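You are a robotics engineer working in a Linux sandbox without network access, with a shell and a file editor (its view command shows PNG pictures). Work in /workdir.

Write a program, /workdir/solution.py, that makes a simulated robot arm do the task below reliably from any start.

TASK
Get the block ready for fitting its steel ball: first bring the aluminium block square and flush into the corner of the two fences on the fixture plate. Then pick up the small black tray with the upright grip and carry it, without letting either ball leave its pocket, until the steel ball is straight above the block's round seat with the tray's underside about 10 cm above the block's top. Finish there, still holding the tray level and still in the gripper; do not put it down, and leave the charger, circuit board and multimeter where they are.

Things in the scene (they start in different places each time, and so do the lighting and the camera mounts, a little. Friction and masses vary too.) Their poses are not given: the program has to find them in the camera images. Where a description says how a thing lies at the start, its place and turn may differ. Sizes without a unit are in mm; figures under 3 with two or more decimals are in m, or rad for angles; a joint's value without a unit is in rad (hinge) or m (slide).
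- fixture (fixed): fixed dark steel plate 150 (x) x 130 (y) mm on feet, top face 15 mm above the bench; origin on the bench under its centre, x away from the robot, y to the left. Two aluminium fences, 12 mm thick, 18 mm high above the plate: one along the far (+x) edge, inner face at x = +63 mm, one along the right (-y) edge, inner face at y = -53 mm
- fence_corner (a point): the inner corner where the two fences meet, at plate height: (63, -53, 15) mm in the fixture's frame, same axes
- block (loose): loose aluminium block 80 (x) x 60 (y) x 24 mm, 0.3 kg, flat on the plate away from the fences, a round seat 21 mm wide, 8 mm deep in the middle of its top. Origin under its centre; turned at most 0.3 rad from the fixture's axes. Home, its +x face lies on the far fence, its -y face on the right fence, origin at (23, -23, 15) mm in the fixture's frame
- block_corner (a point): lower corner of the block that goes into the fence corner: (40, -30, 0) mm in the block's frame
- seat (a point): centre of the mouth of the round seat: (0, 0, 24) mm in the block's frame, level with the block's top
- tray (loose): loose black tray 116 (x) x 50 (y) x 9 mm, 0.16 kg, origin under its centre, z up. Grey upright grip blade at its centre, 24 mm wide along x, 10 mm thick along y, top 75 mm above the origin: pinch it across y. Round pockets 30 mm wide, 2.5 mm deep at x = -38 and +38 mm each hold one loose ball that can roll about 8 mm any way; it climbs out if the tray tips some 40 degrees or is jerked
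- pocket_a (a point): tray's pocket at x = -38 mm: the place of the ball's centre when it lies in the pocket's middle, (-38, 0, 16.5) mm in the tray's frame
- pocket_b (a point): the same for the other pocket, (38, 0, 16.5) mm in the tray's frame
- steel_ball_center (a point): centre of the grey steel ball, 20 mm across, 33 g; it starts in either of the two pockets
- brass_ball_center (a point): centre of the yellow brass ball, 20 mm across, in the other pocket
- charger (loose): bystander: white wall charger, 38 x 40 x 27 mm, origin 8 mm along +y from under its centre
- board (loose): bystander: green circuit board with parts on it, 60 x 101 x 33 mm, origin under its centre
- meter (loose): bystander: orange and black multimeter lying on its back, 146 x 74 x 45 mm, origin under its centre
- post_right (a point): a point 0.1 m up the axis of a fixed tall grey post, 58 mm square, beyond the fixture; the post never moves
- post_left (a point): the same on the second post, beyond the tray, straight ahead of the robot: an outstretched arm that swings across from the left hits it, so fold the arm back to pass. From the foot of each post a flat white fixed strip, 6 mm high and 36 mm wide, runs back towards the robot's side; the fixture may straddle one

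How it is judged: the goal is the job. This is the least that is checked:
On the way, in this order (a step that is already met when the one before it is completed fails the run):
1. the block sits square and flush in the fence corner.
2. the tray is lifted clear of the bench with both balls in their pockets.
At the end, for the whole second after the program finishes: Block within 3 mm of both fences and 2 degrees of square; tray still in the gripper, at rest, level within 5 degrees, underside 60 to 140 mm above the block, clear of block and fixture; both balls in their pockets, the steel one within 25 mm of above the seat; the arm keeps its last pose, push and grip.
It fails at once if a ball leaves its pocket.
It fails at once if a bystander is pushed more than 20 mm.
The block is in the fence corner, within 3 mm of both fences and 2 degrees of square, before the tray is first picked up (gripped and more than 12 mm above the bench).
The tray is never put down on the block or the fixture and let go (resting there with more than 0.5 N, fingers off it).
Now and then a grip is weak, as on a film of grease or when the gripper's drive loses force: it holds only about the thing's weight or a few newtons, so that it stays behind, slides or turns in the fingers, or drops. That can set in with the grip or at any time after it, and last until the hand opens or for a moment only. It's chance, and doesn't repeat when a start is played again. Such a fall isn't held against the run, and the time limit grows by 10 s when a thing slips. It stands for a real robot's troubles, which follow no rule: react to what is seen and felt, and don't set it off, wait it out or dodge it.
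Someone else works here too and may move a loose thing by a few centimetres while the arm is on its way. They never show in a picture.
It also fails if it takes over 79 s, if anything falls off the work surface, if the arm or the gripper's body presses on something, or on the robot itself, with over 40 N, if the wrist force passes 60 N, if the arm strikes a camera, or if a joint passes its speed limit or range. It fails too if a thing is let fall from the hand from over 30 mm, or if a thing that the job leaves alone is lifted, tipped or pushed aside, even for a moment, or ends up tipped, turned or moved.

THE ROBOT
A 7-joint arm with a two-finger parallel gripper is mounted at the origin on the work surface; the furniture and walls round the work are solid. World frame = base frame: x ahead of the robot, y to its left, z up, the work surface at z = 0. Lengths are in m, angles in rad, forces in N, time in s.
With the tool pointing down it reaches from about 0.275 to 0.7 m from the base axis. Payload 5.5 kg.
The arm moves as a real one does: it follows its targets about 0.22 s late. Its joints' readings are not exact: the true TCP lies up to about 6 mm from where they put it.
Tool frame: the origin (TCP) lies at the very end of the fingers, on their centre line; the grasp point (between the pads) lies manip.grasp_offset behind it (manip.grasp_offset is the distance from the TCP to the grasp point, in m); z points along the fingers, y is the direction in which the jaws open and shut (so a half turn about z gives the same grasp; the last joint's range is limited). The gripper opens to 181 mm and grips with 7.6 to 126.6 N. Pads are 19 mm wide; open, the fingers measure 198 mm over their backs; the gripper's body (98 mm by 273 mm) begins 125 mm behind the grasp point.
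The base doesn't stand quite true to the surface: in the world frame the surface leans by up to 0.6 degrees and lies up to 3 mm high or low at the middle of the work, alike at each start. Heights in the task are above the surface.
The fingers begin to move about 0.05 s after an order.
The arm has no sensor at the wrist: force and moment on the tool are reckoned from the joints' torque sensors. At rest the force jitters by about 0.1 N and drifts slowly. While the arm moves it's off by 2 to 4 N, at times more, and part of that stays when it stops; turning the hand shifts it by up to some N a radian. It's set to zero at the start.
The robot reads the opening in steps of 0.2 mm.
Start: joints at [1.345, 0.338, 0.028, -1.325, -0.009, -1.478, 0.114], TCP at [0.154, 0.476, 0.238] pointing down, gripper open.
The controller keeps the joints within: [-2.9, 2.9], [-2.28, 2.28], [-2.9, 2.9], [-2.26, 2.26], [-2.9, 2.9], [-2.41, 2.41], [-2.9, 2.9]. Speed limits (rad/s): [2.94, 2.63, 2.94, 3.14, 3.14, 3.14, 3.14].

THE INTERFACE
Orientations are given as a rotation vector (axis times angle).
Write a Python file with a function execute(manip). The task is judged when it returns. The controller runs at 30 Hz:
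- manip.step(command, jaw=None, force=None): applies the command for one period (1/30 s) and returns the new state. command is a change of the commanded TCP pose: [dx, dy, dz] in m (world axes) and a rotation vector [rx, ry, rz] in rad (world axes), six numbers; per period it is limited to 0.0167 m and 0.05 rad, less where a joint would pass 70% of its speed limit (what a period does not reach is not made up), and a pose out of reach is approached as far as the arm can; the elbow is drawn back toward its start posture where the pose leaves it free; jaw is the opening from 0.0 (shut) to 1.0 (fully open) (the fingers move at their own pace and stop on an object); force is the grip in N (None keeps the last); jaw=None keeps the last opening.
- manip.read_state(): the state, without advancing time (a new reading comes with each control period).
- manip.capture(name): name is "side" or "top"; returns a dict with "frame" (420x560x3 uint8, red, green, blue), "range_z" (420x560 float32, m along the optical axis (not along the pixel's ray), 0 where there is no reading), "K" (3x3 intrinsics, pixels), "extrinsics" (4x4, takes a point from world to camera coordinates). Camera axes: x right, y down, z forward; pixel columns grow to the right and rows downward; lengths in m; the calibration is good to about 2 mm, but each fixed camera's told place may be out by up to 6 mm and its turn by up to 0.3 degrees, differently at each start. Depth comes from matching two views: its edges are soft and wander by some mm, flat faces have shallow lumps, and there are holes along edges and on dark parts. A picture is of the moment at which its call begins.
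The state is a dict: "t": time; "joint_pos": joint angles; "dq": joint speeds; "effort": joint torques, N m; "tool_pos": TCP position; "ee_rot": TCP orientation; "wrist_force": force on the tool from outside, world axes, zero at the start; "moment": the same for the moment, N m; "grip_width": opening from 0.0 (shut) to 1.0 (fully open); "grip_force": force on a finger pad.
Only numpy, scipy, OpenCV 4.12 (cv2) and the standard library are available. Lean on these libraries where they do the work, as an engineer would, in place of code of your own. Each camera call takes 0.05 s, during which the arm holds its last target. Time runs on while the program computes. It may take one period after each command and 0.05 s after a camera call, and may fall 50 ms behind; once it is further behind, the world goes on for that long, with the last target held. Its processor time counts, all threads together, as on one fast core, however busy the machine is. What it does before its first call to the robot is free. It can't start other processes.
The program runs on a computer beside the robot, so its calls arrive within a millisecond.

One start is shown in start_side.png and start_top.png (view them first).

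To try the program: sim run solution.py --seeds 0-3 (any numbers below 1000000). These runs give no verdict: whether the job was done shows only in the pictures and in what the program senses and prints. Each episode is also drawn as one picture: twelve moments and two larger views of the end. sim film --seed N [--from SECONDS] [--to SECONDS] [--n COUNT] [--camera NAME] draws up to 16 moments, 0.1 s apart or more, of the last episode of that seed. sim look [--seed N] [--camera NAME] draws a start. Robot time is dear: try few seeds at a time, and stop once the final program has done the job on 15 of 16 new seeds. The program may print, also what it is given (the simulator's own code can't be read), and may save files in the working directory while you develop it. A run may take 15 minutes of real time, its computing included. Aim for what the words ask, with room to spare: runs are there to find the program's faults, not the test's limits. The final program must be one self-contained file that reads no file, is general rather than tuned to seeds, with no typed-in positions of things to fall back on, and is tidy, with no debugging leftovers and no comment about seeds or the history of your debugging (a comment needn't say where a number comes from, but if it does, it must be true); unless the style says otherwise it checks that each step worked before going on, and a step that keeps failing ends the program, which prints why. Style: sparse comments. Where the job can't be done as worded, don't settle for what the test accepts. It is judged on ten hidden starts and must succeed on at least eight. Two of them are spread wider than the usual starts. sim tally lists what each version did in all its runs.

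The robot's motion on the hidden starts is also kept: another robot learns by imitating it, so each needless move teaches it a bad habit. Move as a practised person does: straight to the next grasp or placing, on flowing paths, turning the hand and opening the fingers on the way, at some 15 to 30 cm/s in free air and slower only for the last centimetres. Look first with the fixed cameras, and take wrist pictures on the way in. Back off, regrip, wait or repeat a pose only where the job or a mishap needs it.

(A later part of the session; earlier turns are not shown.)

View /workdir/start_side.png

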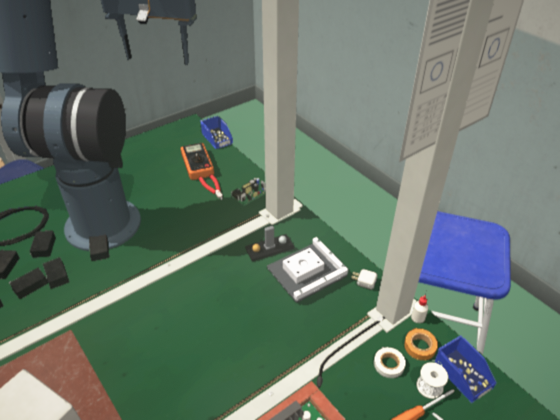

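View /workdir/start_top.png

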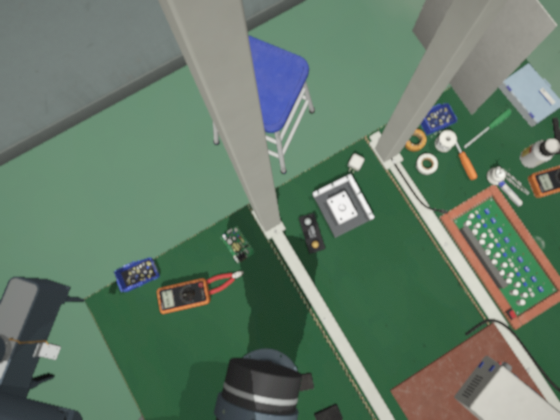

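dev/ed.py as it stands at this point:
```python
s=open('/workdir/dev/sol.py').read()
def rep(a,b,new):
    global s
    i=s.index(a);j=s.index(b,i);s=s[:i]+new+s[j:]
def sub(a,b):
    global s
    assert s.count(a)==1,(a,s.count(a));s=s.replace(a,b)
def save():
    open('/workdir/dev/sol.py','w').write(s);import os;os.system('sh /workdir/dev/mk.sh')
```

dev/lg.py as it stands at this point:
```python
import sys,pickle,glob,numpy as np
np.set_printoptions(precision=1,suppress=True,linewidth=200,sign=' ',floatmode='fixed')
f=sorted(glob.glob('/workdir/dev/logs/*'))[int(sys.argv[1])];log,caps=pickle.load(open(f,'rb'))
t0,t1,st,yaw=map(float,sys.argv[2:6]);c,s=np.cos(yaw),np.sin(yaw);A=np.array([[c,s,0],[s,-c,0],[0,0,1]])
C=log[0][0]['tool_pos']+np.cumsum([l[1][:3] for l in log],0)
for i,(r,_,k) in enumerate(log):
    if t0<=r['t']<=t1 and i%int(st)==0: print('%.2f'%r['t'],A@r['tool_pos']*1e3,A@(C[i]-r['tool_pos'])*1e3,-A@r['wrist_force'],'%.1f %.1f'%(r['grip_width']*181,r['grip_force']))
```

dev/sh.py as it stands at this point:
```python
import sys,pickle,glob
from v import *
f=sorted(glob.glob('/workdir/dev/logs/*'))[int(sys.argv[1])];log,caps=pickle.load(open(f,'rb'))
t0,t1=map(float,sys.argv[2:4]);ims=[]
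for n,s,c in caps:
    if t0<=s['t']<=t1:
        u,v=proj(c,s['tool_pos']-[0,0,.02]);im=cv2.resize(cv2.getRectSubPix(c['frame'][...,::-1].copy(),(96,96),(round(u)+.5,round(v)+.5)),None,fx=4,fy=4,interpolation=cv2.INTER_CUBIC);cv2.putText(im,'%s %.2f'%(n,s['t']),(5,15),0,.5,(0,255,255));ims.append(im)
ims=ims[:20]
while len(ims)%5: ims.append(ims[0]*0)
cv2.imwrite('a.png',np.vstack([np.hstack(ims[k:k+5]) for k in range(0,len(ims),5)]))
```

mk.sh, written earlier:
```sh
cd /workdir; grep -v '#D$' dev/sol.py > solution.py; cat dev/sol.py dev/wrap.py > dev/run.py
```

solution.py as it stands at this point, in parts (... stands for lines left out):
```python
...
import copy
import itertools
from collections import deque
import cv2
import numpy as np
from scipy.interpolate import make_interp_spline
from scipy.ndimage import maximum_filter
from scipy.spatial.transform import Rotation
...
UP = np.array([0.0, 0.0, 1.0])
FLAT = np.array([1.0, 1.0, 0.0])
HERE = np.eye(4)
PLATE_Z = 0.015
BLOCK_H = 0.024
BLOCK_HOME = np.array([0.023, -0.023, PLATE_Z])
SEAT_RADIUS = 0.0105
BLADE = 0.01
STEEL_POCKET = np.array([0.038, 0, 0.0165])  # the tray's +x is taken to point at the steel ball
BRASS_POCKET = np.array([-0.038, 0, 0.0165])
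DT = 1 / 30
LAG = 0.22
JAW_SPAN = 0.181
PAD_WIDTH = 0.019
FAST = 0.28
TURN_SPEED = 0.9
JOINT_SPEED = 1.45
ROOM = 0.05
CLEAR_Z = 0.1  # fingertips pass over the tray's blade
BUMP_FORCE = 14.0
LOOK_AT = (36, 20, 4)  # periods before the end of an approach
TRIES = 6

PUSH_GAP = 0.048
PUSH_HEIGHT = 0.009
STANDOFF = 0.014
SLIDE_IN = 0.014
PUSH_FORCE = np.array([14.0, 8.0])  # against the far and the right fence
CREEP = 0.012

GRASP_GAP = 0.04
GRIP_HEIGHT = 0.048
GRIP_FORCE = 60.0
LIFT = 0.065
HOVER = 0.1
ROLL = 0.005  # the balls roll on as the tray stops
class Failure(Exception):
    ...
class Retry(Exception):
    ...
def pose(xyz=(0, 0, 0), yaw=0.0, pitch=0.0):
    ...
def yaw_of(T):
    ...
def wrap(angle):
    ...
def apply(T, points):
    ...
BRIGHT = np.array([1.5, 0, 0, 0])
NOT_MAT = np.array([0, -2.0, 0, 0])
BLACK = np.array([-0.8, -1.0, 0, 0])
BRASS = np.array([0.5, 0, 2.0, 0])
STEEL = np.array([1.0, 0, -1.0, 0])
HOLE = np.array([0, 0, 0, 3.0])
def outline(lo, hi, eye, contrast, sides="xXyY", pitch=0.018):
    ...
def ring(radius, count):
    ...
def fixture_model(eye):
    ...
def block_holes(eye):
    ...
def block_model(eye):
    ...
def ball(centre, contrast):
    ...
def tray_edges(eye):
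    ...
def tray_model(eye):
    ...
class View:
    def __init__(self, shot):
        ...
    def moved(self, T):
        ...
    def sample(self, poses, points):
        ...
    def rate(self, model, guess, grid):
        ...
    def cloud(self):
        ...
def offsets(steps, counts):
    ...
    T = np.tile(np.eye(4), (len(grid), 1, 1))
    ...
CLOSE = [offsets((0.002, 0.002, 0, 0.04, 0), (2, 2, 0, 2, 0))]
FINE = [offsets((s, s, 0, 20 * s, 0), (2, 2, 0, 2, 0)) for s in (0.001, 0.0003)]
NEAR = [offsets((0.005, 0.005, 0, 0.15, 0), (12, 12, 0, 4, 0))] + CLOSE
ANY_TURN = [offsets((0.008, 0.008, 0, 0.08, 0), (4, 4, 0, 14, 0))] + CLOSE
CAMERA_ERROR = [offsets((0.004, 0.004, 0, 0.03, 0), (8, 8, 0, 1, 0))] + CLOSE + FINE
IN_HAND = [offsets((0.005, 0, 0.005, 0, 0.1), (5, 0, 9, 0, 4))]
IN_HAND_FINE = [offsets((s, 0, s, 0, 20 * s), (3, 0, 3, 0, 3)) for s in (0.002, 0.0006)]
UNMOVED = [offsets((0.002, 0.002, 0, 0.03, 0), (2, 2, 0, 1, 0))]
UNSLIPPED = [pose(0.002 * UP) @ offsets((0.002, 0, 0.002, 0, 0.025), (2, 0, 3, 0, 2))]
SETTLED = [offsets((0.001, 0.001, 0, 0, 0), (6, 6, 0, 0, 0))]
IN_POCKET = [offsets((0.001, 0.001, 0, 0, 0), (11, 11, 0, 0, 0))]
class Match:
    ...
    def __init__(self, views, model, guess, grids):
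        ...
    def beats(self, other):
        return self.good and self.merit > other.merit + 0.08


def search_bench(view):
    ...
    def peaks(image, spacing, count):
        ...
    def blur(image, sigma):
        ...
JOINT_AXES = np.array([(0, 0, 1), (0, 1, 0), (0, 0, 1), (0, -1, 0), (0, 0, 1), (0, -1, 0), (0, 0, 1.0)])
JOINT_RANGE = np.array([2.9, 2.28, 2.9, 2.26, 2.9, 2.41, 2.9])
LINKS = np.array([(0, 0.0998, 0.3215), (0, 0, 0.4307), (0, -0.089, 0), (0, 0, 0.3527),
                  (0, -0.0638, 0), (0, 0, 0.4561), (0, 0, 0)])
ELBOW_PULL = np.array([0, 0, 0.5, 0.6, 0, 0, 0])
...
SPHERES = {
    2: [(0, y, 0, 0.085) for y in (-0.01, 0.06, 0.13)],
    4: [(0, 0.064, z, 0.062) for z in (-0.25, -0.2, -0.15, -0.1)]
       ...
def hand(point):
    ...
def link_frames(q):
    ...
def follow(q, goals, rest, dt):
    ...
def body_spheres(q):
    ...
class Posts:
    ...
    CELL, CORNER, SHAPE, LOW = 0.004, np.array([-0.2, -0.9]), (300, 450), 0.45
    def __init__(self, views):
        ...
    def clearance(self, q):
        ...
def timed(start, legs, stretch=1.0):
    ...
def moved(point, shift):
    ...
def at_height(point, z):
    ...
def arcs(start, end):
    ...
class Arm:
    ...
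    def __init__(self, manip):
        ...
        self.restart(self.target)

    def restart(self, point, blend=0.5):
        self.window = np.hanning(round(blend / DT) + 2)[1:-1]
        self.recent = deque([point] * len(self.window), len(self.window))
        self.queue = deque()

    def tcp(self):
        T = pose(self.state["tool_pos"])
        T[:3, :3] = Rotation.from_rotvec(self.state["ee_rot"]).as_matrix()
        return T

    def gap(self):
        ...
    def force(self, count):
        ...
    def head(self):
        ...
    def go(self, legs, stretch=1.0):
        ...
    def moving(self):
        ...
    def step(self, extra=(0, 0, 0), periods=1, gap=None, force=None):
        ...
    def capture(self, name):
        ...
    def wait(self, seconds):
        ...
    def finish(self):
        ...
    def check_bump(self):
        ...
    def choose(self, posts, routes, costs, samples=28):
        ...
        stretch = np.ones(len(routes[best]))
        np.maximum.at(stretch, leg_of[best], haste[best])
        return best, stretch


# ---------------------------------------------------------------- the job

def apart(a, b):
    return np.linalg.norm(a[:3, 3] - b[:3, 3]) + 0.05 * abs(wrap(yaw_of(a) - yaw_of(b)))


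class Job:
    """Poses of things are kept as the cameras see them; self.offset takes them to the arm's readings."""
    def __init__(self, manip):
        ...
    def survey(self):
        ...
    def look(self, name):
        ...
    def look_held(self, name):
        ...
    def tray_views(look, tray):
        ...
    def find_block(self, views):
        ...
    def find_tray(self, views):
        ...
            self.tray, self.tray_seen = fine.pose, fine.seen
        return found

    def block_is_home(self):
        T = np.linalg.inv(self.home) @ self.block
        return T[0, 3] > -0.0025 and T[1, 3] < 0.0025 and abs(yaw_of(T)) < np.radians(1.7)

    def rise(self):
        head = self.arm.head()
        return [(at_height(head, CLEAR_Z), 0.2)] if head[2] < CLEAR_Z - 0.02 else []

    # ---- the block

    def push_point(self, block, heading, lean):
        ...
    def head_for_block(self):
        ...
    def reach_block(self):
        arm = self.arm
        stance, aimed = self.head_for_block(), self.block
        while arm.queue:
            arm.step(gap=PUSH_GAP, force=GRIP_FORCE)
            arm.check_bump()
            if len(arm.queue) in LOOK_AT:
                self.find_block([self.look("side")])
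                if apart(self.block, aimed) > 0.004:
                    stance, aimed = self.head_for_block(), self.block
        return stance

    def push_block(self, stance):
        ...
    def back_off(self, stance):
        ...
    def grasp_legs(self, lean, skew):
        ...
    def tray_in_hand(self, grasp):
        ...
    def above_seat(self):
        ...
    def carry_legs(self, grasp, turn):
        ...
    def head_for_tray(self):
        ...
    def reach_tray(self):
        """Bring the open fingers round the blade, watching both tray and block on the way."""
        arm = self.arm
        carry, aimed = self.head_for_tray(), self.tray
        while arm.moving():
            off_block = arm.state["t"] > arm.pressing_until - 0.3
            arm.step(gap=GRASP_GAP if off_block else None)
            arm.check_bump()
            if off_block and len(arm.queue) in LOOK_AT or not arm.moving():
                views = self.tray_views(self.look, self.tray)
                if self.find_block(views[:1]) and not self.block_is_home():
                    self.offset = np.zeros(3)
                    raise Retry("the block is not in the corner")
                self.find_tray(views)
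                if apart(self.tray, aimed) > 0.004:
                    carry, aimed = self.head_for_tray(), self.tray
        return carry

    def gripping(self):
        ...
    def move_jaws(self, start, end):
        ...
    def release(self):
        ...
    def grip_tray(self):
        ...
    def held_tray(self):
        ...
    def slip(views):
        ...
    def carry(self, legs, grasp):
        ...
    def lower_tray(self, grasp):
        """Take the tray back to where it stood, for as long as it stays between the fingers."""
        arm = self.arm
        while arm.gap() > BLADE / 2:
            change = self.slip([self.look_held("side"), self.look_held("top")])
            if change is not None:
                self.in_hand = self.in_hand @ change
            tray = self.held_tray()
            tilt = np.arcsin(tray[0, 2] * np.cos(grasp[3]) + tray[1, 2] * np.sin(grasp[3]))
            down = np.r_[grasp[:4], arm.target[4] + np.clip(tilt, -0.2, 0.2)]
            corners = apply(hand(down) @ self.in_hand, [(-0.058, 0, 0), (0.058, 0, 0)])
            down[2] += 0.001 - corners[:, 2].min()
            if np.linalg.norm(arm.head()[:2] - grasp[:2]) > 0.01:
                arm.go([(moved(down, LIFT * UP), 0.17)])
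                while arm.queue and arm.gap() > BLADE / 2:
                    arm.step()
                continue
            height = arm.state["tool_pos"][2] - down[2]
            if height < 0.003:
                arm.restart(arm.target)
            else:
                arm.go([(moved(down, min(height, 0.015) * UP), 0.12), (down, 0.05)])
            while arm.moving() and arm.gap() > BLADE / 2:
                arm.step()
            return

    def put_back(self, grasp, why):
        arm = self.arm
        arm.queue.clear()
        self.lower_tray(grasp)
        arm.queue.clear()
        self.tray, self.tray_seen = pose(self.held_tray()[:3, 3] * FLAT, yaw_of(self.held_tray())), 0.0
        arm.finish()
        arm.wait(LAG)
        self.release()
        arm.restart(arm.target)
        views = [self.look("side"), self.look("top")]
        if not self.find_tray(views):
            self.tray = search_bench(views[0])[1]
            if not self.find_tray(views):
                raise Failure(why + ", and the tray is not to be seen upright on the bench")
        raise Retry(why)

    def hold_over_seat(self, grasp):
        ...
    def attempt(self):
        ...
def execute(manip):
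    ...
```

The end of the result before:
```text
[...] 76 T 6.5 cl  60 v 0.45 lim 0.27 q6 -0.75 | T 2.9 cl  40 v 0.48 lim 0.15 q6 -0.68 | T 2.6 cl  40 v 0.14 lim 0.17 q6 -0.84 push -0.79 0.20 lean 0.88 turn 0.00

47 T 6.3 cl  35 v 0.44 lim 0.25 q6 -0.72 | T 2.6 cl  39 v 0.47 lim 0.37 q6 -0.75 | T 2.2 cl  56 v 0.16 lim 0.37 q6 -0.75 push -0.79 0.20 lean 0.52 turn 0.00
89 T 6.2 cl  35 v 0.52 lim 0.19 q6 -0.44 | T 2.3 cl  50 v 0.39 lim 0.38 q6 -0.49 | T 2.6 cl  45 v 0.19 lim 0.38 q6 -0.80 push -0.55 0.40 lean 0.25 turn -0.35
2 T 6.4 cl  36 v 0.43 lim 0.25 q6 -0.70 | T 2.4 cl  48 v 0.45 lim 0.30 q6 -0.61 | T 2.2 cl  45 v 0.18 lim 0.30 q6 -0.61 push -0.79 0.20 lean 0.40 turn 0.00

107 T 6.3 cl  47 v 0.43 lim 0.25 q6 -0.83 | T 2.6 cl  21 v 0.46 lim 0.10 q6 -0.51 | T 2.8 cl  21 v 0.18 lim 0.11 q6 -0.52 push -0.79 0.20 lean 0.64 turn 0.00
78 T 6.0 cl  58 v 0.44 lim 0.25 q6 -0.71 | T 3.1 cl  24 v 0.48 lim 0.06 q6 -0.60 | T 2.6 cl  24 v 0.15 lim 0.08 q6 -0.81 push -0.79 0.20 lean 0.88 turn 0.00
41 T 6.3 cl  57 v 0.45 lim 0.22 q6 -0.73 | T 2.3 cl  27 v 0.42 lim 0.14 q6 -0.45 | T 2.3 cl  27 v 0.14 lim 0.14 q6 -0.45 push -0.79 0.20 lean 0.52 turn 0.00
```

```bash
cd /workdir; sed -i 's/other.merit + 0.08/other.merit + 0.07/' dev/sol.py; sh dev/mk.sh; rm dev/logs/*
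cat > dev/injA.py <<'E'

_sv,_fb,_ft=Job.survey,Job.find_block,Job.find_tray
def sv(s):
    s.blind=[0,0];_sv(s);s.block=s.block@pose((-.012,-.025,0),.15);s.tray=s.tray@pose((-.015,0,0),.2);s.tray[1,3]-=.025;s.blind=[2,2]
def fb(s,v):
    s.blind[0]-=1
    return False if s.blind[0]>=0 else _fb(s,v)
def ft(s,v):
    s.blind[1]-=1
    return False if s.blind[1]>=0 else _ft(s,v)
Job.survey,Job.find_block,Job.find_tray=sv,fb,ft
E
cat > dev/injB.py <<'E'

_st=_Rec.step
def st(s,c,jaw=None,force=None):
    r=s.m.read_state();n=getattr(s,'n',0)
    if n==0 and r['grip_force']>50 and r['tool_pos'][2]>HEIGHT: n=1;print('inject',r['t'])
    if n: s.n=n+1
    if n==1: jaw=0.0104/.181
    if n==1+STEPS: jaw=0.0
    r=_st(s,c,jaw,force)
    if 0<n<8 and STEPS<5: r=dict(r,grip_force=60.);print(r['grip_width']*181)
    return r
_Rec.step=st
E
cat dev/run.py dev/injA.py > dev/runA.py; (cat dev/run.py dev/injB.py; echo "HEIGHT=0.14;STEPS=2") > dev/runB.py; sim run dev/runA.py --seeds 8; sim run dev/runB.py --seeds 9
```

```text
seed 8: ran (17.37 s, 0.17 s of it while the program computed)
  peaks (forces smoothed over 0.04 s; joint_speed as a share of its limit): {'wrist_N': 23.42, 'joint_speed': 0.46}
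  printed:
    0.05 B q 0.58 0.63 seen 2.00 moved 22.3 [-20.7  33.1] -13.8
    0.05 T q 0.49 0.43 seen 2.00 gain -0.00 [ 0.7 -1.7] -1.1
    shifts [ 0.0003 -0.0017] [ 0.4462 -0.2975] [ 0.5364 -0.1291]
    choose 0 0.057 1.0
    3.83 B q 0.77 0.91 seen 1.00 moved 35.2 [-20.3  32.6] -13.8
    choose 0 0.069 1.0
    4.35 B q 0.79 0.92 seen 1.00 moved 0.3 [-20.6  32.7] -13.8
    4.90 B q 0.80 0.91 seen 1.00 moved 0.3 [-20.3  32.6] -13.8
    7.65 felt [-0.0074 -0.0046] [10.0497 12.2979] True
    choose 3 0.049 1.0
    8.95 B q 0.67 0.91 seen 1.00 moved 0.8 [ 0.3 -0.7] -0.0
    9.53 B q 0.68 0.92 seen 1.00 moved 0.6 [ 0.3 -0.4] -0.3
    10.15 B q 0.69 0.94 seen 1.00 moved 0.0 [ 0.3 -0.4] -0.3
    10.15 T q 0.60 0.54 seen 0.50 gain 0.33 [30.1 15.7] -10.9
    choose 12 0.045 1.07
    10.55 B q 0.70 0.94 seen 1.00 moved 0.0 [ 0.3 -0.4] -0.3
    10.55 T q 0.51 0.46 seen 1.11 gain 0.00 [0.6 1.3] 0.8
    11.07 B q 0.69 0.94 seen 1.00 moved 0.0 [ 0.3 -0.4] -0.3
    11.07 T q 0.55 0.51 seen 0.59 gain 0.00 [-0.7 -1.3] -1.8
    11.68 B q 0.66 0.91 seen 1.00 moved 0.6 [ 0.  -0.4] -0.7
    11.68 T q 0.53 0.48 seen 0.77 gain -0.00 [-0.3 -2. ] -1.1
    12.27 B q 0.66 0.91 seen 1.00 moved 1.1 [ 0.3 -0.1] 0.1
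    12.27 T q 0.52 0.50 seen 0.57 gain 0.00 [-0.6 -2.3] -0.5
    grip [ 1. -1.  0.] 0.4842845247342036 0.5909090909090909
       H q 0.43 seen 0.57 gain 0.00 [ 1.4  0.  -1.4] -0.7 ['0.16', '0.26', '0.07']
       H q 0.39 seen 0.59 gain 0.01 [ 0.6  0.  -0.6] -0.7 ['0.16', '0.24', '0.10']
       H q 0.31 seen 0.59 gain 0.00 [-2.6  0.  -0. ] -1.6 ['0.08', '0.19', '0.05']
       H q 0.39 seen 0.64 gain 0.00 [-0.6  0.   3. ] -0.7 ['0.03', '0.15', '0.08']
       H q 0.46 seen 0.66 gain 0.00 [0. 0. 3.] -0.7 ['0.05', '0.30', '0.08']
       H q 0.47 seen 0.68 gain 0.00 [-1.   0.   3.6] -0.7 ['0.03', '0.32', '0.16']
       H q 0.37 seen 1.52 gain 0.01 [-1.4  0.   2.6] 0.0 ['0.05', '0.35', '0.13']
    holes 0.87 1.00 balls 0.70 2.00 0.25 0.50 miss [-0.0017 -0.0018 -0.    ] 0.13897237207060814
    Done: the block is in the corner and the steel ball is above its seat.
    /workdir/dev/logs/219150435.pkl
seed 8 drawn, picture: /workdir/pics/film_17_8.png
1 run
seed 9: ran (21.73 s, 0.12 s of it while the program computed)
  peaks (forces smoothed over 0.04 s; joint_speed as a share of its limit): {'wrist_N': 17.65, 'joint_speed': 0.42}
  printed:
    0.05 B q 0.56 0.66 seen 2.00 moved 26.1 [-27.6  35.6] 14.6
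    0.05 T q 0.50 0.44 seen 2.00 gain 0.00 [ 1.6 -1.7] 0.0
    shifts [-0.0041  0.0001] [ 0.449  -0.4107] [ 0.4802 -0.2578]
    choose 3 0.049 1.0
    2.95 B q 0.72 0.95 seen 1.00 moved 0.8 [-27.5  36.4] 14.6
    3.53 B q 0.74 0.95 seen 1.00 moved 0.0 [-27.5  36.4] 14.6
    4.15 B q 0.74 0.95 seen 1.00 moved 0.0 [-27.5  36.4] 14.6
    7.97 felt [0.0042 0.0032] [9.5945 9.3755] True
    choose 0 0.093 1.0
    9.17 B q 0.66 0.95 seen 1.00 moved 1.1 [-0.7  0. ] 0.5
    9.17 T q 0.58 0.54 seen 0.64 gain 0.00 [ 0.  -0.3] 0.3
    9.78 B q 0.67 0.95 seen 1.00 moved 0.0 [-0.7  0. ] 0.5
    9.78 T q 0.60 0.55 seen 0.68 gain 0.00 [ 0.6 -1.6] 0.7
    10.37 B q 0.67 0.95 seen 1.00 moved 0.0 [-0.7  0. ] 0.5
    10.37 T q 0.51 0.46 seen 0.59 gain 0.00 [ 0.3 -2. ] 0.0
    grip [-1.  0.  0.] 0.51690707107385 0.5454545454545454
       H q 0.50 seen 0.59 gain 0.00 [-0.6  0.  -1.4] -0.7 ['0.20', '0.28', '0.10']
       H q 0.47 seen 0.59 gain 0.01 [-0.   0.  -0.8] -0.2 ['0.19', '0.24', '0.12']
       H q 0.52 seen 0.59 gain 0.00 [0. 0. 0.] -0.7 ['0.17', '0.27', '0.11']
    inject 12.75
    9.64852908648529
    9.889742313647425
    10.130955540809557
    9.889742313647425
       H q 0.52 seen 0.64 gain 0.21 [ -0.    0.  -10.8] -1.6 ['0.30', '0.36', '0.23']
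    12.88 put back the tray slipped in the fingers 0.009889742313647424 46.758137941360474
       H q 0.50 seen 0.80 gain 0.21 [  0.    0.  -11.4] 0.0 ['0.30', '0.37', '0.23']
    9.64852908648529
    9.64852908648529
    9.64852908648529
       H q 0.48 seen 0.84 gain 0.00 [ 0.   0.  -1.4] 0.7 ['0.23', '0.32', '0.08']
    16.35 T q 0.42 0.43 seen 0.66 gain 0.00 [0.6 0.3] -1.5
    Trying again: the tray slipped in the fingers
    choose 0 0.088 1.0
    16.47 B q 0.67 0.95 seen 1.00 moved 0.0 [-0.7  0. ] 0.5
    16.47 T q 0.44 0.43 seen 0.66 gain -0.00 [ 0.3 -0.4] 0.0
    17.05 B q 0.66 0.95 seen 1.00 moved 0.3 [-0.7  0. ] 0.8
    17.05 T q 0.42 0.41 seen 0.64 gain -0.00 [-0.6 -0. ] 0.7
    grip [1. 1. 0.] 0.46766532897949215 0.5681818181818182
       H q 0.46 seen 0.59 gain 0.00 [ 0.   0.  -1.2] -2.1 ['0.16', '0.25', '0.07']
       H q 0.43 seen 0.61 gain 0.00 [-1.2  0.  -1.8] -1.4 ['0.15', '0.21', '0.08']
       H q 0.51 seen 0.64 gain 0.00 [0. 0. 0.] -0.7 ['0.16', '0.27', '0.11']
       H q 0.53 seen 0.61 gain 0.01 [ 0.   0.  -0.6] -3.0 ['0.18', '0.29', '0.14']
       H q 0.61 seen 0.59 gain 0.00 [ 0.   0.  -0.6] -1.4 ['0.22', '0.32', '0.12']
       H q 0.55 seen 0.80 gain 0.00 [-0.6  0.  -0.6] 0.0 ['0.20', '0.32', '0.11']
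    holes 0.93 1.00 balls 0.80 1.00 0.71 0.83 miss [-0.0015 -0.0011 -0.    ] 0.13993851632368487
    Done: the block is in the corner and the steel ball is above its seat.
    /workdir/dev/logs/219254840.pkl
seed 9 drawn, picture: /workdir/pics/film_18_9.png
1 run
```

```bash
cd /workdir/dev; python3 - <<'E'
from ed import *
sub("STANDOFF = 0.014","STANDOFF = 0.016")
sub('''        arm.queue.clear()
        self.lower_tray(grasp)
''','''        arm.queue.clear()
        if np.linalg.norm(arm.target[:2] - grasp[:2]) < 0.005:
            arm.halt()
        self.lower_tray(grasp)
''')
sub('''                arm.restart(arm.target)
            else:''','''                arm.halt()
            else:''')
sub('''    def tcp(self):''','''    def halt(self):
        self.recent.extend([self.target] * len(self.window))
        self.queue.clear()

    def tcp(self):''')
sub('''    def rise(self):''','''    def has_moved(self, now, aimed):
        """Whether the aim is out of date; a hand on its way down to the old place is stopped."""
        shift = np.linalg.norm(now[:3, 3] - aimed[:3, 3]) + 0.05 * abs(wrap(yaw_of(now) - yaw_of(aimed)))
        if shift > 0.008 and self.arm.head()[2] < min(self.arm.target[2], CLEAR_Z - 0.02):
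            self.arm.halt()
        return shift > 0.004

    def rise(self):''')
sub("if apart(self.block, aimed) > 0.004:","if self.has_moved(self.block, aimed):")
sub("if apart(self.tray, aimed) > 0.004:","if self.has_moved(self.tray, aimed):")
rep("def apart(","class Job","")
sub("apart(fine.pose,self.block)*1e3","np.linalg.norm((fine.pose-self.block)[:3,3])*1e3")
save()
E
cd ..; (cat dev/run.py dev/injB.py; echo "HEIGHT=0.062;STEPS=14") > dev/runB.py; sim run dev/runB.py --seeds 11;  sim run dev/run.py --seeds 107; sim run dev/run.py --seeds 89
```

```text
seed 11: stopped at 14.37 s: the force at the wrist passed 60 N (14.37 s, 0.16 s of it while the program computed)
  peaks (forces smoothed over 0.04 s; joint_speed as a share of its limit): {'wrist_N': 61.33, 'joint_speed': 0.48}
  printed:
    0.05 B q 0.63 0.66 seen 2.00 moved 24.2 [-42.8  36.9] -13.2
    0.05 T q 0.50 0.43 seen 2.00 gain -0.00 [-0.  -0.3] -0.8
    shifts [0.004  0.0022] [ 0.4002 -0.2754] [ 0.5351 -0.1533]
    choose 2 0.052 1.0
    2.39 B q 0.80 0.91 seen 1.00 moved 0.4 [-43.1  36.7] -12.8
    2.98 B q 0.80 0.91 seen 1.00 moved 0.0 [-43.1  36.7] -12.8
    3.59 B q 0.80 0.91 seen 1.00 moved 0.0 [-43.1  36.7] -12.8
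    8.14 felt [0.0059 0.0023] [10.2605 11.6111] True
    choose 15 0.037 1.87
    10.28 B q 0.66 0.89 seen 1.00 moved 0.3 [ 0.  -0.3] 0.3
    10.28 T q 0.42 0.34 seen 1.00 gain 0.00 [0.6 0.3] 0.3
    10.86 B q 0.61 0.87 seen 1.00 moved 0.7 [-0.   0.4] 0.0
    10.86 T q 0.42 0.34 seen 1.00 gain 0.00 [0.  0.3] -0.3
    11.47 B q 0.63 0.85 seen 1.00 moved 0.0 [-0.   0.4] 0.0
    11.47 T q 0.40 0.32 seen 0.95 gain 0.00 [ 1. -0.] 0.3
    12.06 B q 0.65 0.89 seen 1.00 moved 0.3 [-0.   0.1] 0.0
    12.06 T q 0.44 0.42 seen 0.64 gain 0.00 [ 0.3 -0.3] 0.7
    grip [ 0. -2.  0.] 0.3213900129000346 0.75
       H q 0.30 seen 0.73 gain 0.00 [ 1.4  0.  -0.6] -1.6 ['0.14', '0.22', '0.07']
    inject 13.5417
    13.61 put back the grip on the tray gave way 0.009889742313647424 12.611453980207443
       H q 0.36 seen 1.50 gain 0.00 [0.6 0.  0. ] -1.4 ['0.13', '0.22', '0.12']
    /workdir/dev/logs/219333786.pkl
seed 11 drawn, picture: /workdir/pics/film_19_11.png
1 run
seed 107: ran (19.15 s, 0.25 s of it while the program computed)
  peaks (forces smoothed over 0.04 s; joint_speed as a share of its limit): {'wrist_N': 27.62, 'joint_speed': 0.45}
  printed:
    0.05 B q 0.57 0.65 seen 2.00 moved 10.6 [-33.5  21.2] 16.8
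    0.05 T q 0.52 0.46 seen 2.00 gain 0.00 [-1.   0.3] -0.8
    shifts [-0.0016  0.0015] [ 0.4968 -0.3652] [ 0.5054 -0.1046]
    choose 0 0.039 1.0
    2.98 B q 0.75 0.93 seen 1.00 moved 0.4 [-33.7  20.8] 17.2
    3.57 B q 0.74 0.93 seen 1.00 moved 0.0 [-33.7  20.8] 17.2
    4.18 B q 0.74 0.92 seen 1.00 moved 0.0 [-33.7  20.8] 17.2
    7.87 felt [ 0.0065 -0.0015] [ 9.8705 14.6951] True
    choose 22 0.041 1.33
    9.17 B q 0.61 0.90 seen 1.00 moved 1.0 [-1.   0.3] 0.5
    9.17 T q 0.51 0.46 seen 0.68 gain 0.00 [ 0.3 -1.4] 1.9
    9.75 B q 0.62 0.89 seen 1.00 moved 0.0 [-1.   0.3] 0.5
    9.75 T q 0.50 0.45 seen 0.68 gain 0.00 [ 0.4 -0.7] 1.1
    10.37 B q 0.63 0.90 seen 1.00 moved 0.0 [-1.   0.3] 0.5
    10.37 T q 0.63 0.63 seen 0.61 gain 0.00 [-0.7  0.3] -0.3
    11.00 B q 0.63 0.90 seen 1.00 moved 0.0 [-1.   0.3] 0.5
    11.00 T q 0.46 0.41 seen 1.27 gain -0.00 [ 0.6 -0.3] 0.5
    grip [ 2. -3.  0.] 0.43770072195265025 1.2272727272727273
    11.78 put back the grip on the tray gave way 0.009889742313647424 11.186521500349045
       H q 0.45 seen 1.27 gain 0.01 [ 0.6  0.  -1.4] -0.7 ['0.13', '0.25', '0.15']
    12.73 T q 0.46 0.41 seen 1.30 gain 0.00 [-0.3 -0. ] 0.3
    Trying again: the grip on the tray gave way
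    choose 12 0.041 1.0
    13.37 B q 0.63 0.90 seen 1.00 moved 0.0 [-1.   0.3] 0.5
    13.37 T q 0.45 0.39 seen 1.18 gain -0.00 [0.3 1.3] -0.8
    grip [-1. -3.  0.] 0.42286971829972175 1.2045454545454546
       H q 0.51 seen 0.55 gain 0.00 [ 1.2  0.  -1.4] -1.4 ['0.10', '0.23', '0.09']
       H q 0.51 seen 0.50 gain -0.00 [-0.6  0.   0.6] -0.9 ['0.13', '0.29', '0.11']
       H q 0.43 seen 0.59 gain 0.00 [-1.4  0.   1.4] 0.0 ['0.12', '0.27', '0.09']
       H q 0.52 seen 0.59 gain 0.01 [ 1.2  0.  -0.6] -0.7 ['0.21', '0.20', '0.15']
       H q 0.41 seen 1.23 gain 0.02 [0.6 0.  0. ] 0.0 ['0.12', '0.31', '0.13']
       H q 0.35 seen 1.25 gain 0.00 [1.2 0.  0.6] -0.7 ['0.07', '0.24', '0.12']
       H q 0.41 seen 1.34 gain 0.01 [0.6 0.  0.6] 0.7 ['0.09', '0.34', '0.16']
       H q 0.42 seen 1.32 gain 0.02 [-0.6  0.   1.2] 0.7 ['0.08', '0.35', '0.17']
    holes 0.90 0.50 balls 0.79 2.00 0.86 0.50 miss [-0.0026  0.0004 -0.    ] 0.13903727396724302
    Done: the block is in the corner and the steel ball is above its seat.
    /workdir/dev/logs/219382676.pkl
seed 107 drawn, picture: /workdir/pics/film_20_107.png
1 run
seed 89: stopped at 17.59 s: the force at the wrist passed 60 N (17.59 s, 0.17 s of it while the program computed)
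  peaks (forces smoothed over 0.04 s; joint_speed as a share of its limit): {'wrist_N': 60.04, 'joint_speed': 0.43}
  printed:
    0.05 B q 0.54 0.60 seen 2.00 moved 16.2 [-32.   36.4] 5.5
    0.05 T q 0.53 0.47 seen 2.00 gain -0.00 [0.4 0.3] -1.1
    shifts [0.0023 0.0019] [ 0.5492 -0.2474] [ 0.3729 -0.2513]
    choose 34 0.036 1.0
    2.57 B q 0.69 0.87 seen 1.00 moved 0.3 [-31.7  36.4] 5.2
    3.15 B q 0.70 0.87 seen 1.00 moved 0.0 [-31.7  36.4] 5.2
    3.77 B q 0.70 0.86 seen 1.00 moved 0.0 [-31.7  36.4] 5.2
    8.22 felt [0.0033 0.0008] [9.7475 8.4133] True
    choose 4 0.046 1.32
    9.12 B q 0.65 0.87 seen 1.00 moved 0.3 [0.3 0. ] 0.3
    9.12 T q 0.55 0.49 seen 1.00 gain 0.00 [ 0.3 -0.3] -1.1
    9.70 B q 0.65 0.88 seen 1.00 moved 0.0 [0.3 0. ] 0.3
    9.70 T q 0.52 0.43 seen 0.82 gain 0.00 [-0.3 -0.7] -0.5
    10.32 B q 0.65 0.89 seen 1.00 moved 0.0 [0.3 0. ] 0.3
    10.32 T q 0.50 0.41 seen 0.86 gain 0.00 [ 0.  -0.7] -0.5
    10.90 B q 0.65 0.89 seen 1.00 moved 0.0 [0.3 0. ] 0.3
    10.90 T q 0.49 0.44 seen 0.57 gain 0.00 [-0.3 -0.7] -0.5
    grip [ 1. -1.  0.] 0.436100314060847 0.5454545454545454
       H q 0.44 seen 0.57 gain 0.00 [-0.6  0.   0. ] -0.7 ['0.11', '0.19', '0.11']
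       H q 0.39 seen 0.57 gain -0.00 [0. 0. 0.] -1.6 ['0.09', '0.15', '0.09']
       H q 0.42 seen 0.57 gain 0.00 [ 0.   0.  -0.6] -0.7 ['0.12', '0.17', '0.11']
       H q 0.35 seen 0.57 gain 0.00 [1.2 0.  0. ] 0.0 ['0.08', '0.14', '0.10']
       H q 0.30 seen 0.59 gain 0.00 [ 0.6  0.  -0.6] 0.0 ['0.08', '0.12', '0.10']
       H q 0.40 seen 0.61 gain 0.01 [ 1.4  0.  -0.6] -0.9 ['0.12', '0.19', '0.14']
    14.43 put back the grip on the tray gave way 0.009889742313647424 25.311265289783478
       H q 0.45 seen 0.61 gain 0.00 [ 0.6  0.  -2. ] 0.0 ['0.18', '0.23', '0.13']
       H q 0.28 seen 0.89 gain 0.01 [ 0.3  0.  -4.8] 3.0 ['0.10', '0.17', '0.12']
    /workdir/dev/logs/219432077.pkl
seed 89 drawn, picture: /workdir/pics/film_21_89.png
1 run
```

```bash
cd /workdir/dev; ls logs; python3 lg.py -3 12.9 14.5 1 0; echo;  python3 lg.py -1 11.3 11.9 4 0; python3 lg.py -1 14.3 17 3 0; python3 lg.py -1 17 18 1 0; python3 sh.py -1 13 20
```

View /workdir/pics/film_21_89.png

```text
219150435.pkl
219254840.pkl
219333786.pkl
219382676.pkl
219432077.pkl
12.93 [ 549.7  150.3   40.8] [ 0.0  0.1  0.4] [ 3.4 -0.1  5.6] 9.6 60.0
12.96 [ 549.7  150.2   40.9] [ 0.0  0.2  0.9] [ 3.4 -0.1  6.0] 9.6 60.0
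12.99 [ 549.7  150.2   40.9] [ 0.0  0.2  1.5] [ 3.2 -0.1  6.2] 9.6 60.0
13.03 [ 549.7  150.1   41.0] [ 0.0  0.3  2.3] [ 3.3 -0.0  5.9] 9.6 60.0
13.06 [ 549.7  150.1   41.1] [ 0.0  0.3  3.4] [ 3.4  0.4  6.0] 9.6 60.0
13.09 [ 549.7  150.0   41.2] [-0.0  0.4  4.8] [ 3.2  0.5  5.5] 9.6 60.0
13.12 [ 549.7  150.0   41.4] [-0.0  0.4  6.5] [ 3.2  0.6  5.6] 9.6 60.0
13.16 [ 549.8  149.9   41.5] [-0.1  0.6  8.4] [ 3.7  0.6  5.7] 9.6 60.0
13.19 [ 549.8  149.7   41.7] [-0.1  0.7 10.6] [ 3.5  0.2  6.1] 9.6 60.0
13.22 [ 550.0  149.7   42.3] [-0.3  0.7 12.6] [ 3.8 -0.6  6.3] 9.6 60.0
13.26 [ 549.9  149.5   43.1] [-0.2  0.9 14.6] [ 4.5 -0.7  6.5] 9.6 60.0
13.29 [ 549.7  149.3   44.3] [  0.0   1.1  16.4] [ 5.1 -0.1  6.0] 9.6 60.0
13.32 [ 549.5  149.2   46.0] [  0.2   1.2  21.0] [ 4.2  0.0  6.7] 9.6 60.0
13.41 [ 549.5  149.4   52.3] [  0.2   1.0  17.9] [ 4.0  0.3  6.3] 9.6 60.0
13.44 [ 549.8  149.6   55.5] [-0.0  0.8 18.0] [ 3.0  0.9  5.2] 9.6 60.0
13.47 [ 550.0  150.0   58.8] [-0.3  0.5 18.0] [ 3.1 -0.5  5.6] 9.6 60.0
13.51 [ 550.2  150.2   61.9] [-0.6  0.2 18.1] [ 4.2 -1.2  4.7] 9.6 60.0
13.54 [ 550.4  150.4   65.0] [-0.8  0.2 18.4] [ 4.3  0.1  4.9] 9.6 60.0
13.57 [ 550.5  150.4   67.9] [-1.1  0.4 18.6] [ 5.3 -1.1  6.1] 9.6 60.0
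13.61 [ 550.5  150.4   70.8] [-1.5  0.8 18.9] [ 6.1 -1.5  5.0] 9.9 12.6
13.74 [ 550.6  150.5   82.9] [-1.6  0.7  6.8] [ 3.9 -0.5  4.1] 10.4 0.0
13.78 [ 550.6  150.9   85.4] [-1.6  0.3  4.3] [ 4.4  0.0  3.4] 10.4 0.0
13.81 [ 550.6  151.3   87.4] [-1.6 -0.1  2.2] [ 5.5 -0.0  2.4] 10.4 0.0
13.84 [ 550.5  151.4   88.8] [-1.5 -0.3  0.6] [ 5.0 -0.2  3.6] 10.4 0.0
13.88 [ 550.4  151.5   89.6] [-1.4 -0.3 -0.6] [ 4.6  0.1  3.8] 10.4 0.0
13.91 [ 550.2  151.4   90.0] [-1.2 -0.2 -1.6] [ 4.4  0.0  4.1] 10.4 0.0
13.94 [ 550.0  151.2   90.1] [-1.0 -0.1 -2.4] [ 4.4  0.3  3.7] 10.4 0.0
13.97 [ 549.8  151.1   90.0] [-0.7  0.0 -3.4] [ 4.0 -0.2  4.2] 10.4 0.0
14.01 [ 549.7  151.1   89.9] [-0.6  0.0 -4.7] [ 4.4  0.1  4.1] 10.4 0.0
14.04 [ 549.6  151.1   89.9] [-0.5 -0.1 -6.4] [ 4.1  0.2  4.0] 10.4 0.0
14.07 [ 549.6  151.2   89.9] [-0.4 -0.2 -8.5] [ 4.0 -0.1  3.6] 10.4 0.0
14.11 [ 549.5  151.2   89.8] [ -0.3  -0.2 -10.7] [ 4.0 -0.2  3.0] 10.4 0.0
14.14 [ 549.4  151.0   89.3] [ -0.1  -0.1 -12.8] [ 4.0 -0.7  2.7] 10.4 0.0
14.18 [ 549.2  150.7   88.4] [  0.1   0.1 -14.7] [ 4.6  0.2  2.3] 9.6 0.0
14.21 [ 549.5  150.5   87.4] [ -0.2   0.3 -16.6] [ 4.6  0.6  1.5] 5.8 0.0
14.24 [ 550.1  150.3   86.2] [ -0.7   0.4 -18.4] [ 3.8  0.7  0.7] 2.9 0.0
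14.28 [ 550.6  150.0   84.6] [ -1.2   0.6 -19.7] [ 4.6  1.4  0.9] 1.4 0.0
14.31 [ 551.0  150.1   82.5] [ -1.5   0.4 -20.4] [ 4.6  1.7  1.6] 0.7 0.0
14.34 [ 551.5  150.4   80.5] [ -2.0   0.1 -21.1] [ 18.0   3.5 -46.7] 0.5 23.5

11.32 [ 380.8  248.9   38.2] [-0.4  0.3 -0.8] [-0.4  2.3  0.7] 21.0 0.0
11.45 [ 381.0  248.5   38.0] [-0.6  0.7 -0.6] [ 0.2  2.4 -0.4] 12.1 0.9
11.63 [ 381.1  248.4   37.9] [-0.7  0.8 -0.5] [ 2.4 -0.1 -8.0] 9.6 60.0
11.77 [ 381.2  248.2   37.9] [-0.8  1.0  0.1] [ 1.9 -0.5 -7.1] 9.6 60.0
11.90 [ 381.4  248.0   37.9] [-0.9  1.2  3.4] [ 1.7 -0.6 -7.4] 9.6 60.0
14.30 [ 587.4  261.2  172.3] [23.1 -2.7  1.4] [-1.1  1.7  1.9] 9.6 60.0
14.40 [ 597.3  261.5  175.3] [19.2 -2.8  0.2] [-0.8  1.7  1.5] 9.6 60.0
14.55 [ 610.2  261.9  179.2] [ 9.1 -3.1 -2.8] [-1.9  1.6  3.8] 9.6 60.0
14.70 [ 616.8  259.9  178.4] [ 2.4 -1.0 -2.1] [ 0.0  2.6  2.0] 9.6 60.0
14.80 [ 618.0  259.2  177.5] [-0.4 -0.5 -1.6] [ 0.1  3.2  3.0] 9.6 60.0
14.90 [ 618.6  258.3  177.2] [-5.5  0.3 -2.7] [-0.6  2.9  2.9] 9.6 60.0
15.00 [ 619.3  257.4  177.1] [-14.9   0.8  -5.2] [-2.0  3.5  2.4] 9.6 60.0
15.10 [ 613.7  257.9  173.7] [-21.9  -0.2  -5.7] [-3.2  0.5  2.9] 9.6 60.0
15.20 [ 603.9  257.4  169.7] [-27.1  -0.2  -6.3] [-2.6  2.3  4.0] 9.6 60.0
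15.30 [ 591.9  257.5  167.0] [-30.9  -1.0  -8.4] [-3.6  1.8  3.1] 9.6 60.0
15.40 [ 578.0  257.3  163.5] [-33.0  -1.5  -9.7] [-2.5  2.9  3.5] 9.6 60.0
15.50 [ 562.7  256.8  159.0] [-33.6  -1.6 -10.1] [-1.0  1.9  3.5] 9.6 60.0
15.60 [ 547.1  256.2  154.3] [-33.9  -1.6 -10.3] [-1.3  3.3  2.8] 9.6 60.0
15.70 [ 531.6  255.1  149.6] [-34.3  -1.2 -10.4] [-0.7  2.9  3.5] 9.6 60.0
15.80 [ 516.3  253.6  144.8] [-35.0  -0.4 -10.4] [-1.6  1.0  2.6] 9.6 60.0
15.90 [ 501.3  251.9  140.0] [-35.9   0.7 -10.5] [-0.9  2.0  4.6] 9.6 60.0
16.00 [ 486.6  250.8  135.2] [-37.2   1.1 -10.6] [-1.9  2.3  2.5] 9.6 60.0
16.10 [ 471.3  251.4  130.6] [-37.8  -0.1 -10.8] [-1.7  3.2  3.8] 9.6 60.0
16.30 [ 443.7  252.0  122.4] [-26.0  -1.3  -7.6] [-1.4  2.6  3.2] 9.6 60.0
16.40 [ 435.1  251.3  119.7] [-31.7  -1.2 -10.4] [-2.7  1.7  2.6] 9.6 60.0
16.50 [ 422.8  250.5  115.4] [-30.8  -0.8 -12.8] [-1.5  1.6  0.8] 9.6 60.0
16.60 [ 409.6  250.4  110.1] [-24.9  -1.1 -16.2] [-1.1  1.6  3.8] 9.6 60.0
16.70 [ 398.2  249.3  104.5] [-16.8  -0.1 -20.8] [-1.3  0.7  1.3] 9.6 60.0
16.80 [ 390.9  248.9   98.3] [-10.5   0.2 -25.6] [-0.3  2.3  1.6] 9.6 60.0
16.90 [ 386.9  249.2   89.1] [ -6.5  -0.1 -26.6] [-1.4  2.7  2.7] 9.6 60.0
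17.00 [ 384.4  249.5   78.2] [ -4.0  -0.3 -24.1] [-1.4  3.0  2.1] 9.6 60.0
17.00 [ 384.4  249.5   78.2] [ -4.0  -0.3 -24.1] [-1.4  3.0  2.1] 9.6 60.0
17.03 [ 383.6  249.5   74.3] [ -3.2  -0.3 -22.6] [-1.4  0.8  3.1] 9.6 60.0
17.07 [ 382.8  249.4   70.4] [ -2.4  -0.3 -20.9] [ 0.2  1.1  3.3] 9.6 60.0
17.10 [ 382.0  249.4   66.6] [ -1.6  -0.2 -19.1] [ 0.5  0.9  3.8] 9.6 60.0
17.13 [ 381.3  249.4   63.1] [ -0.9  -0.3 -17.3] [-0.2 -0.4  3.2] 9.6 60.0
17.17 [ 380.6  249.5   59.8] [ -0.2  -0.4 -15.5] [-0.8  0.5  3.3] 9.6 60.0
17.20 [ 380.1  249.7   56.8] [  0.4  -0.5 -13.8] [-1.0  2.4  3.8] 9.6 60.0
17.23 [ 379.6  249.8   54.2] [  0.8  -0.7 -12.2] [-0.6  2.5  2.6] 9.6 60.0
17.27 [ 379.4  249.9   51.8] [  1.0  -0.7 -10.7] [-0.7  3.2  1.9] 9.6 60.0
17.30 [ 379.4  249.8   49.7] [ 1.0 -0.6 -9.4] [-1.1  3.8  3.1] 9.6 60.0
17.33 [ 379.6  249.6   47.9] [ 0.8 -0.4 -8.2] [-1.7  3.6  2.4] 9.6 60.0
17.37 [ 379.8  249.4   46.4] [ 0.6 -0.2 -7.1] [-1.7  3.1  2.7] 9.6 60.0
17.40 [ 380.1  249.2   45.0] [ 0.4 -0.0 -6.1] [-2.3  1.8  3.4] 9.6 60.0
17.43 [ 380.3  249.1   43.9] [ 0.1  0.1 -5.2] [-2.9  3.0 -3.1] 9.6 60.0
17.47 [ 380.8  248.9   43.1] [-0.4  0.2 -4.6] [ -5.7   4.9 -14.8] 9.6 60.0
17.50 [ 381.3  248.8   42.6] [-0.8  0.4 -4.1] [ -6.1   5.4 -18.2] 9.6 60.0
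17.53 [ 381.6  248.8   42.1] [-1.1  0.3 -3.7] [ -6.2   6.5 -20.5] 9.6 60.0
17.57 [ 381.6  248.8   41.9] [-1.2  0.4 -3.5] [ 13.7   5.9 -74.1] 9.6 60.0
```

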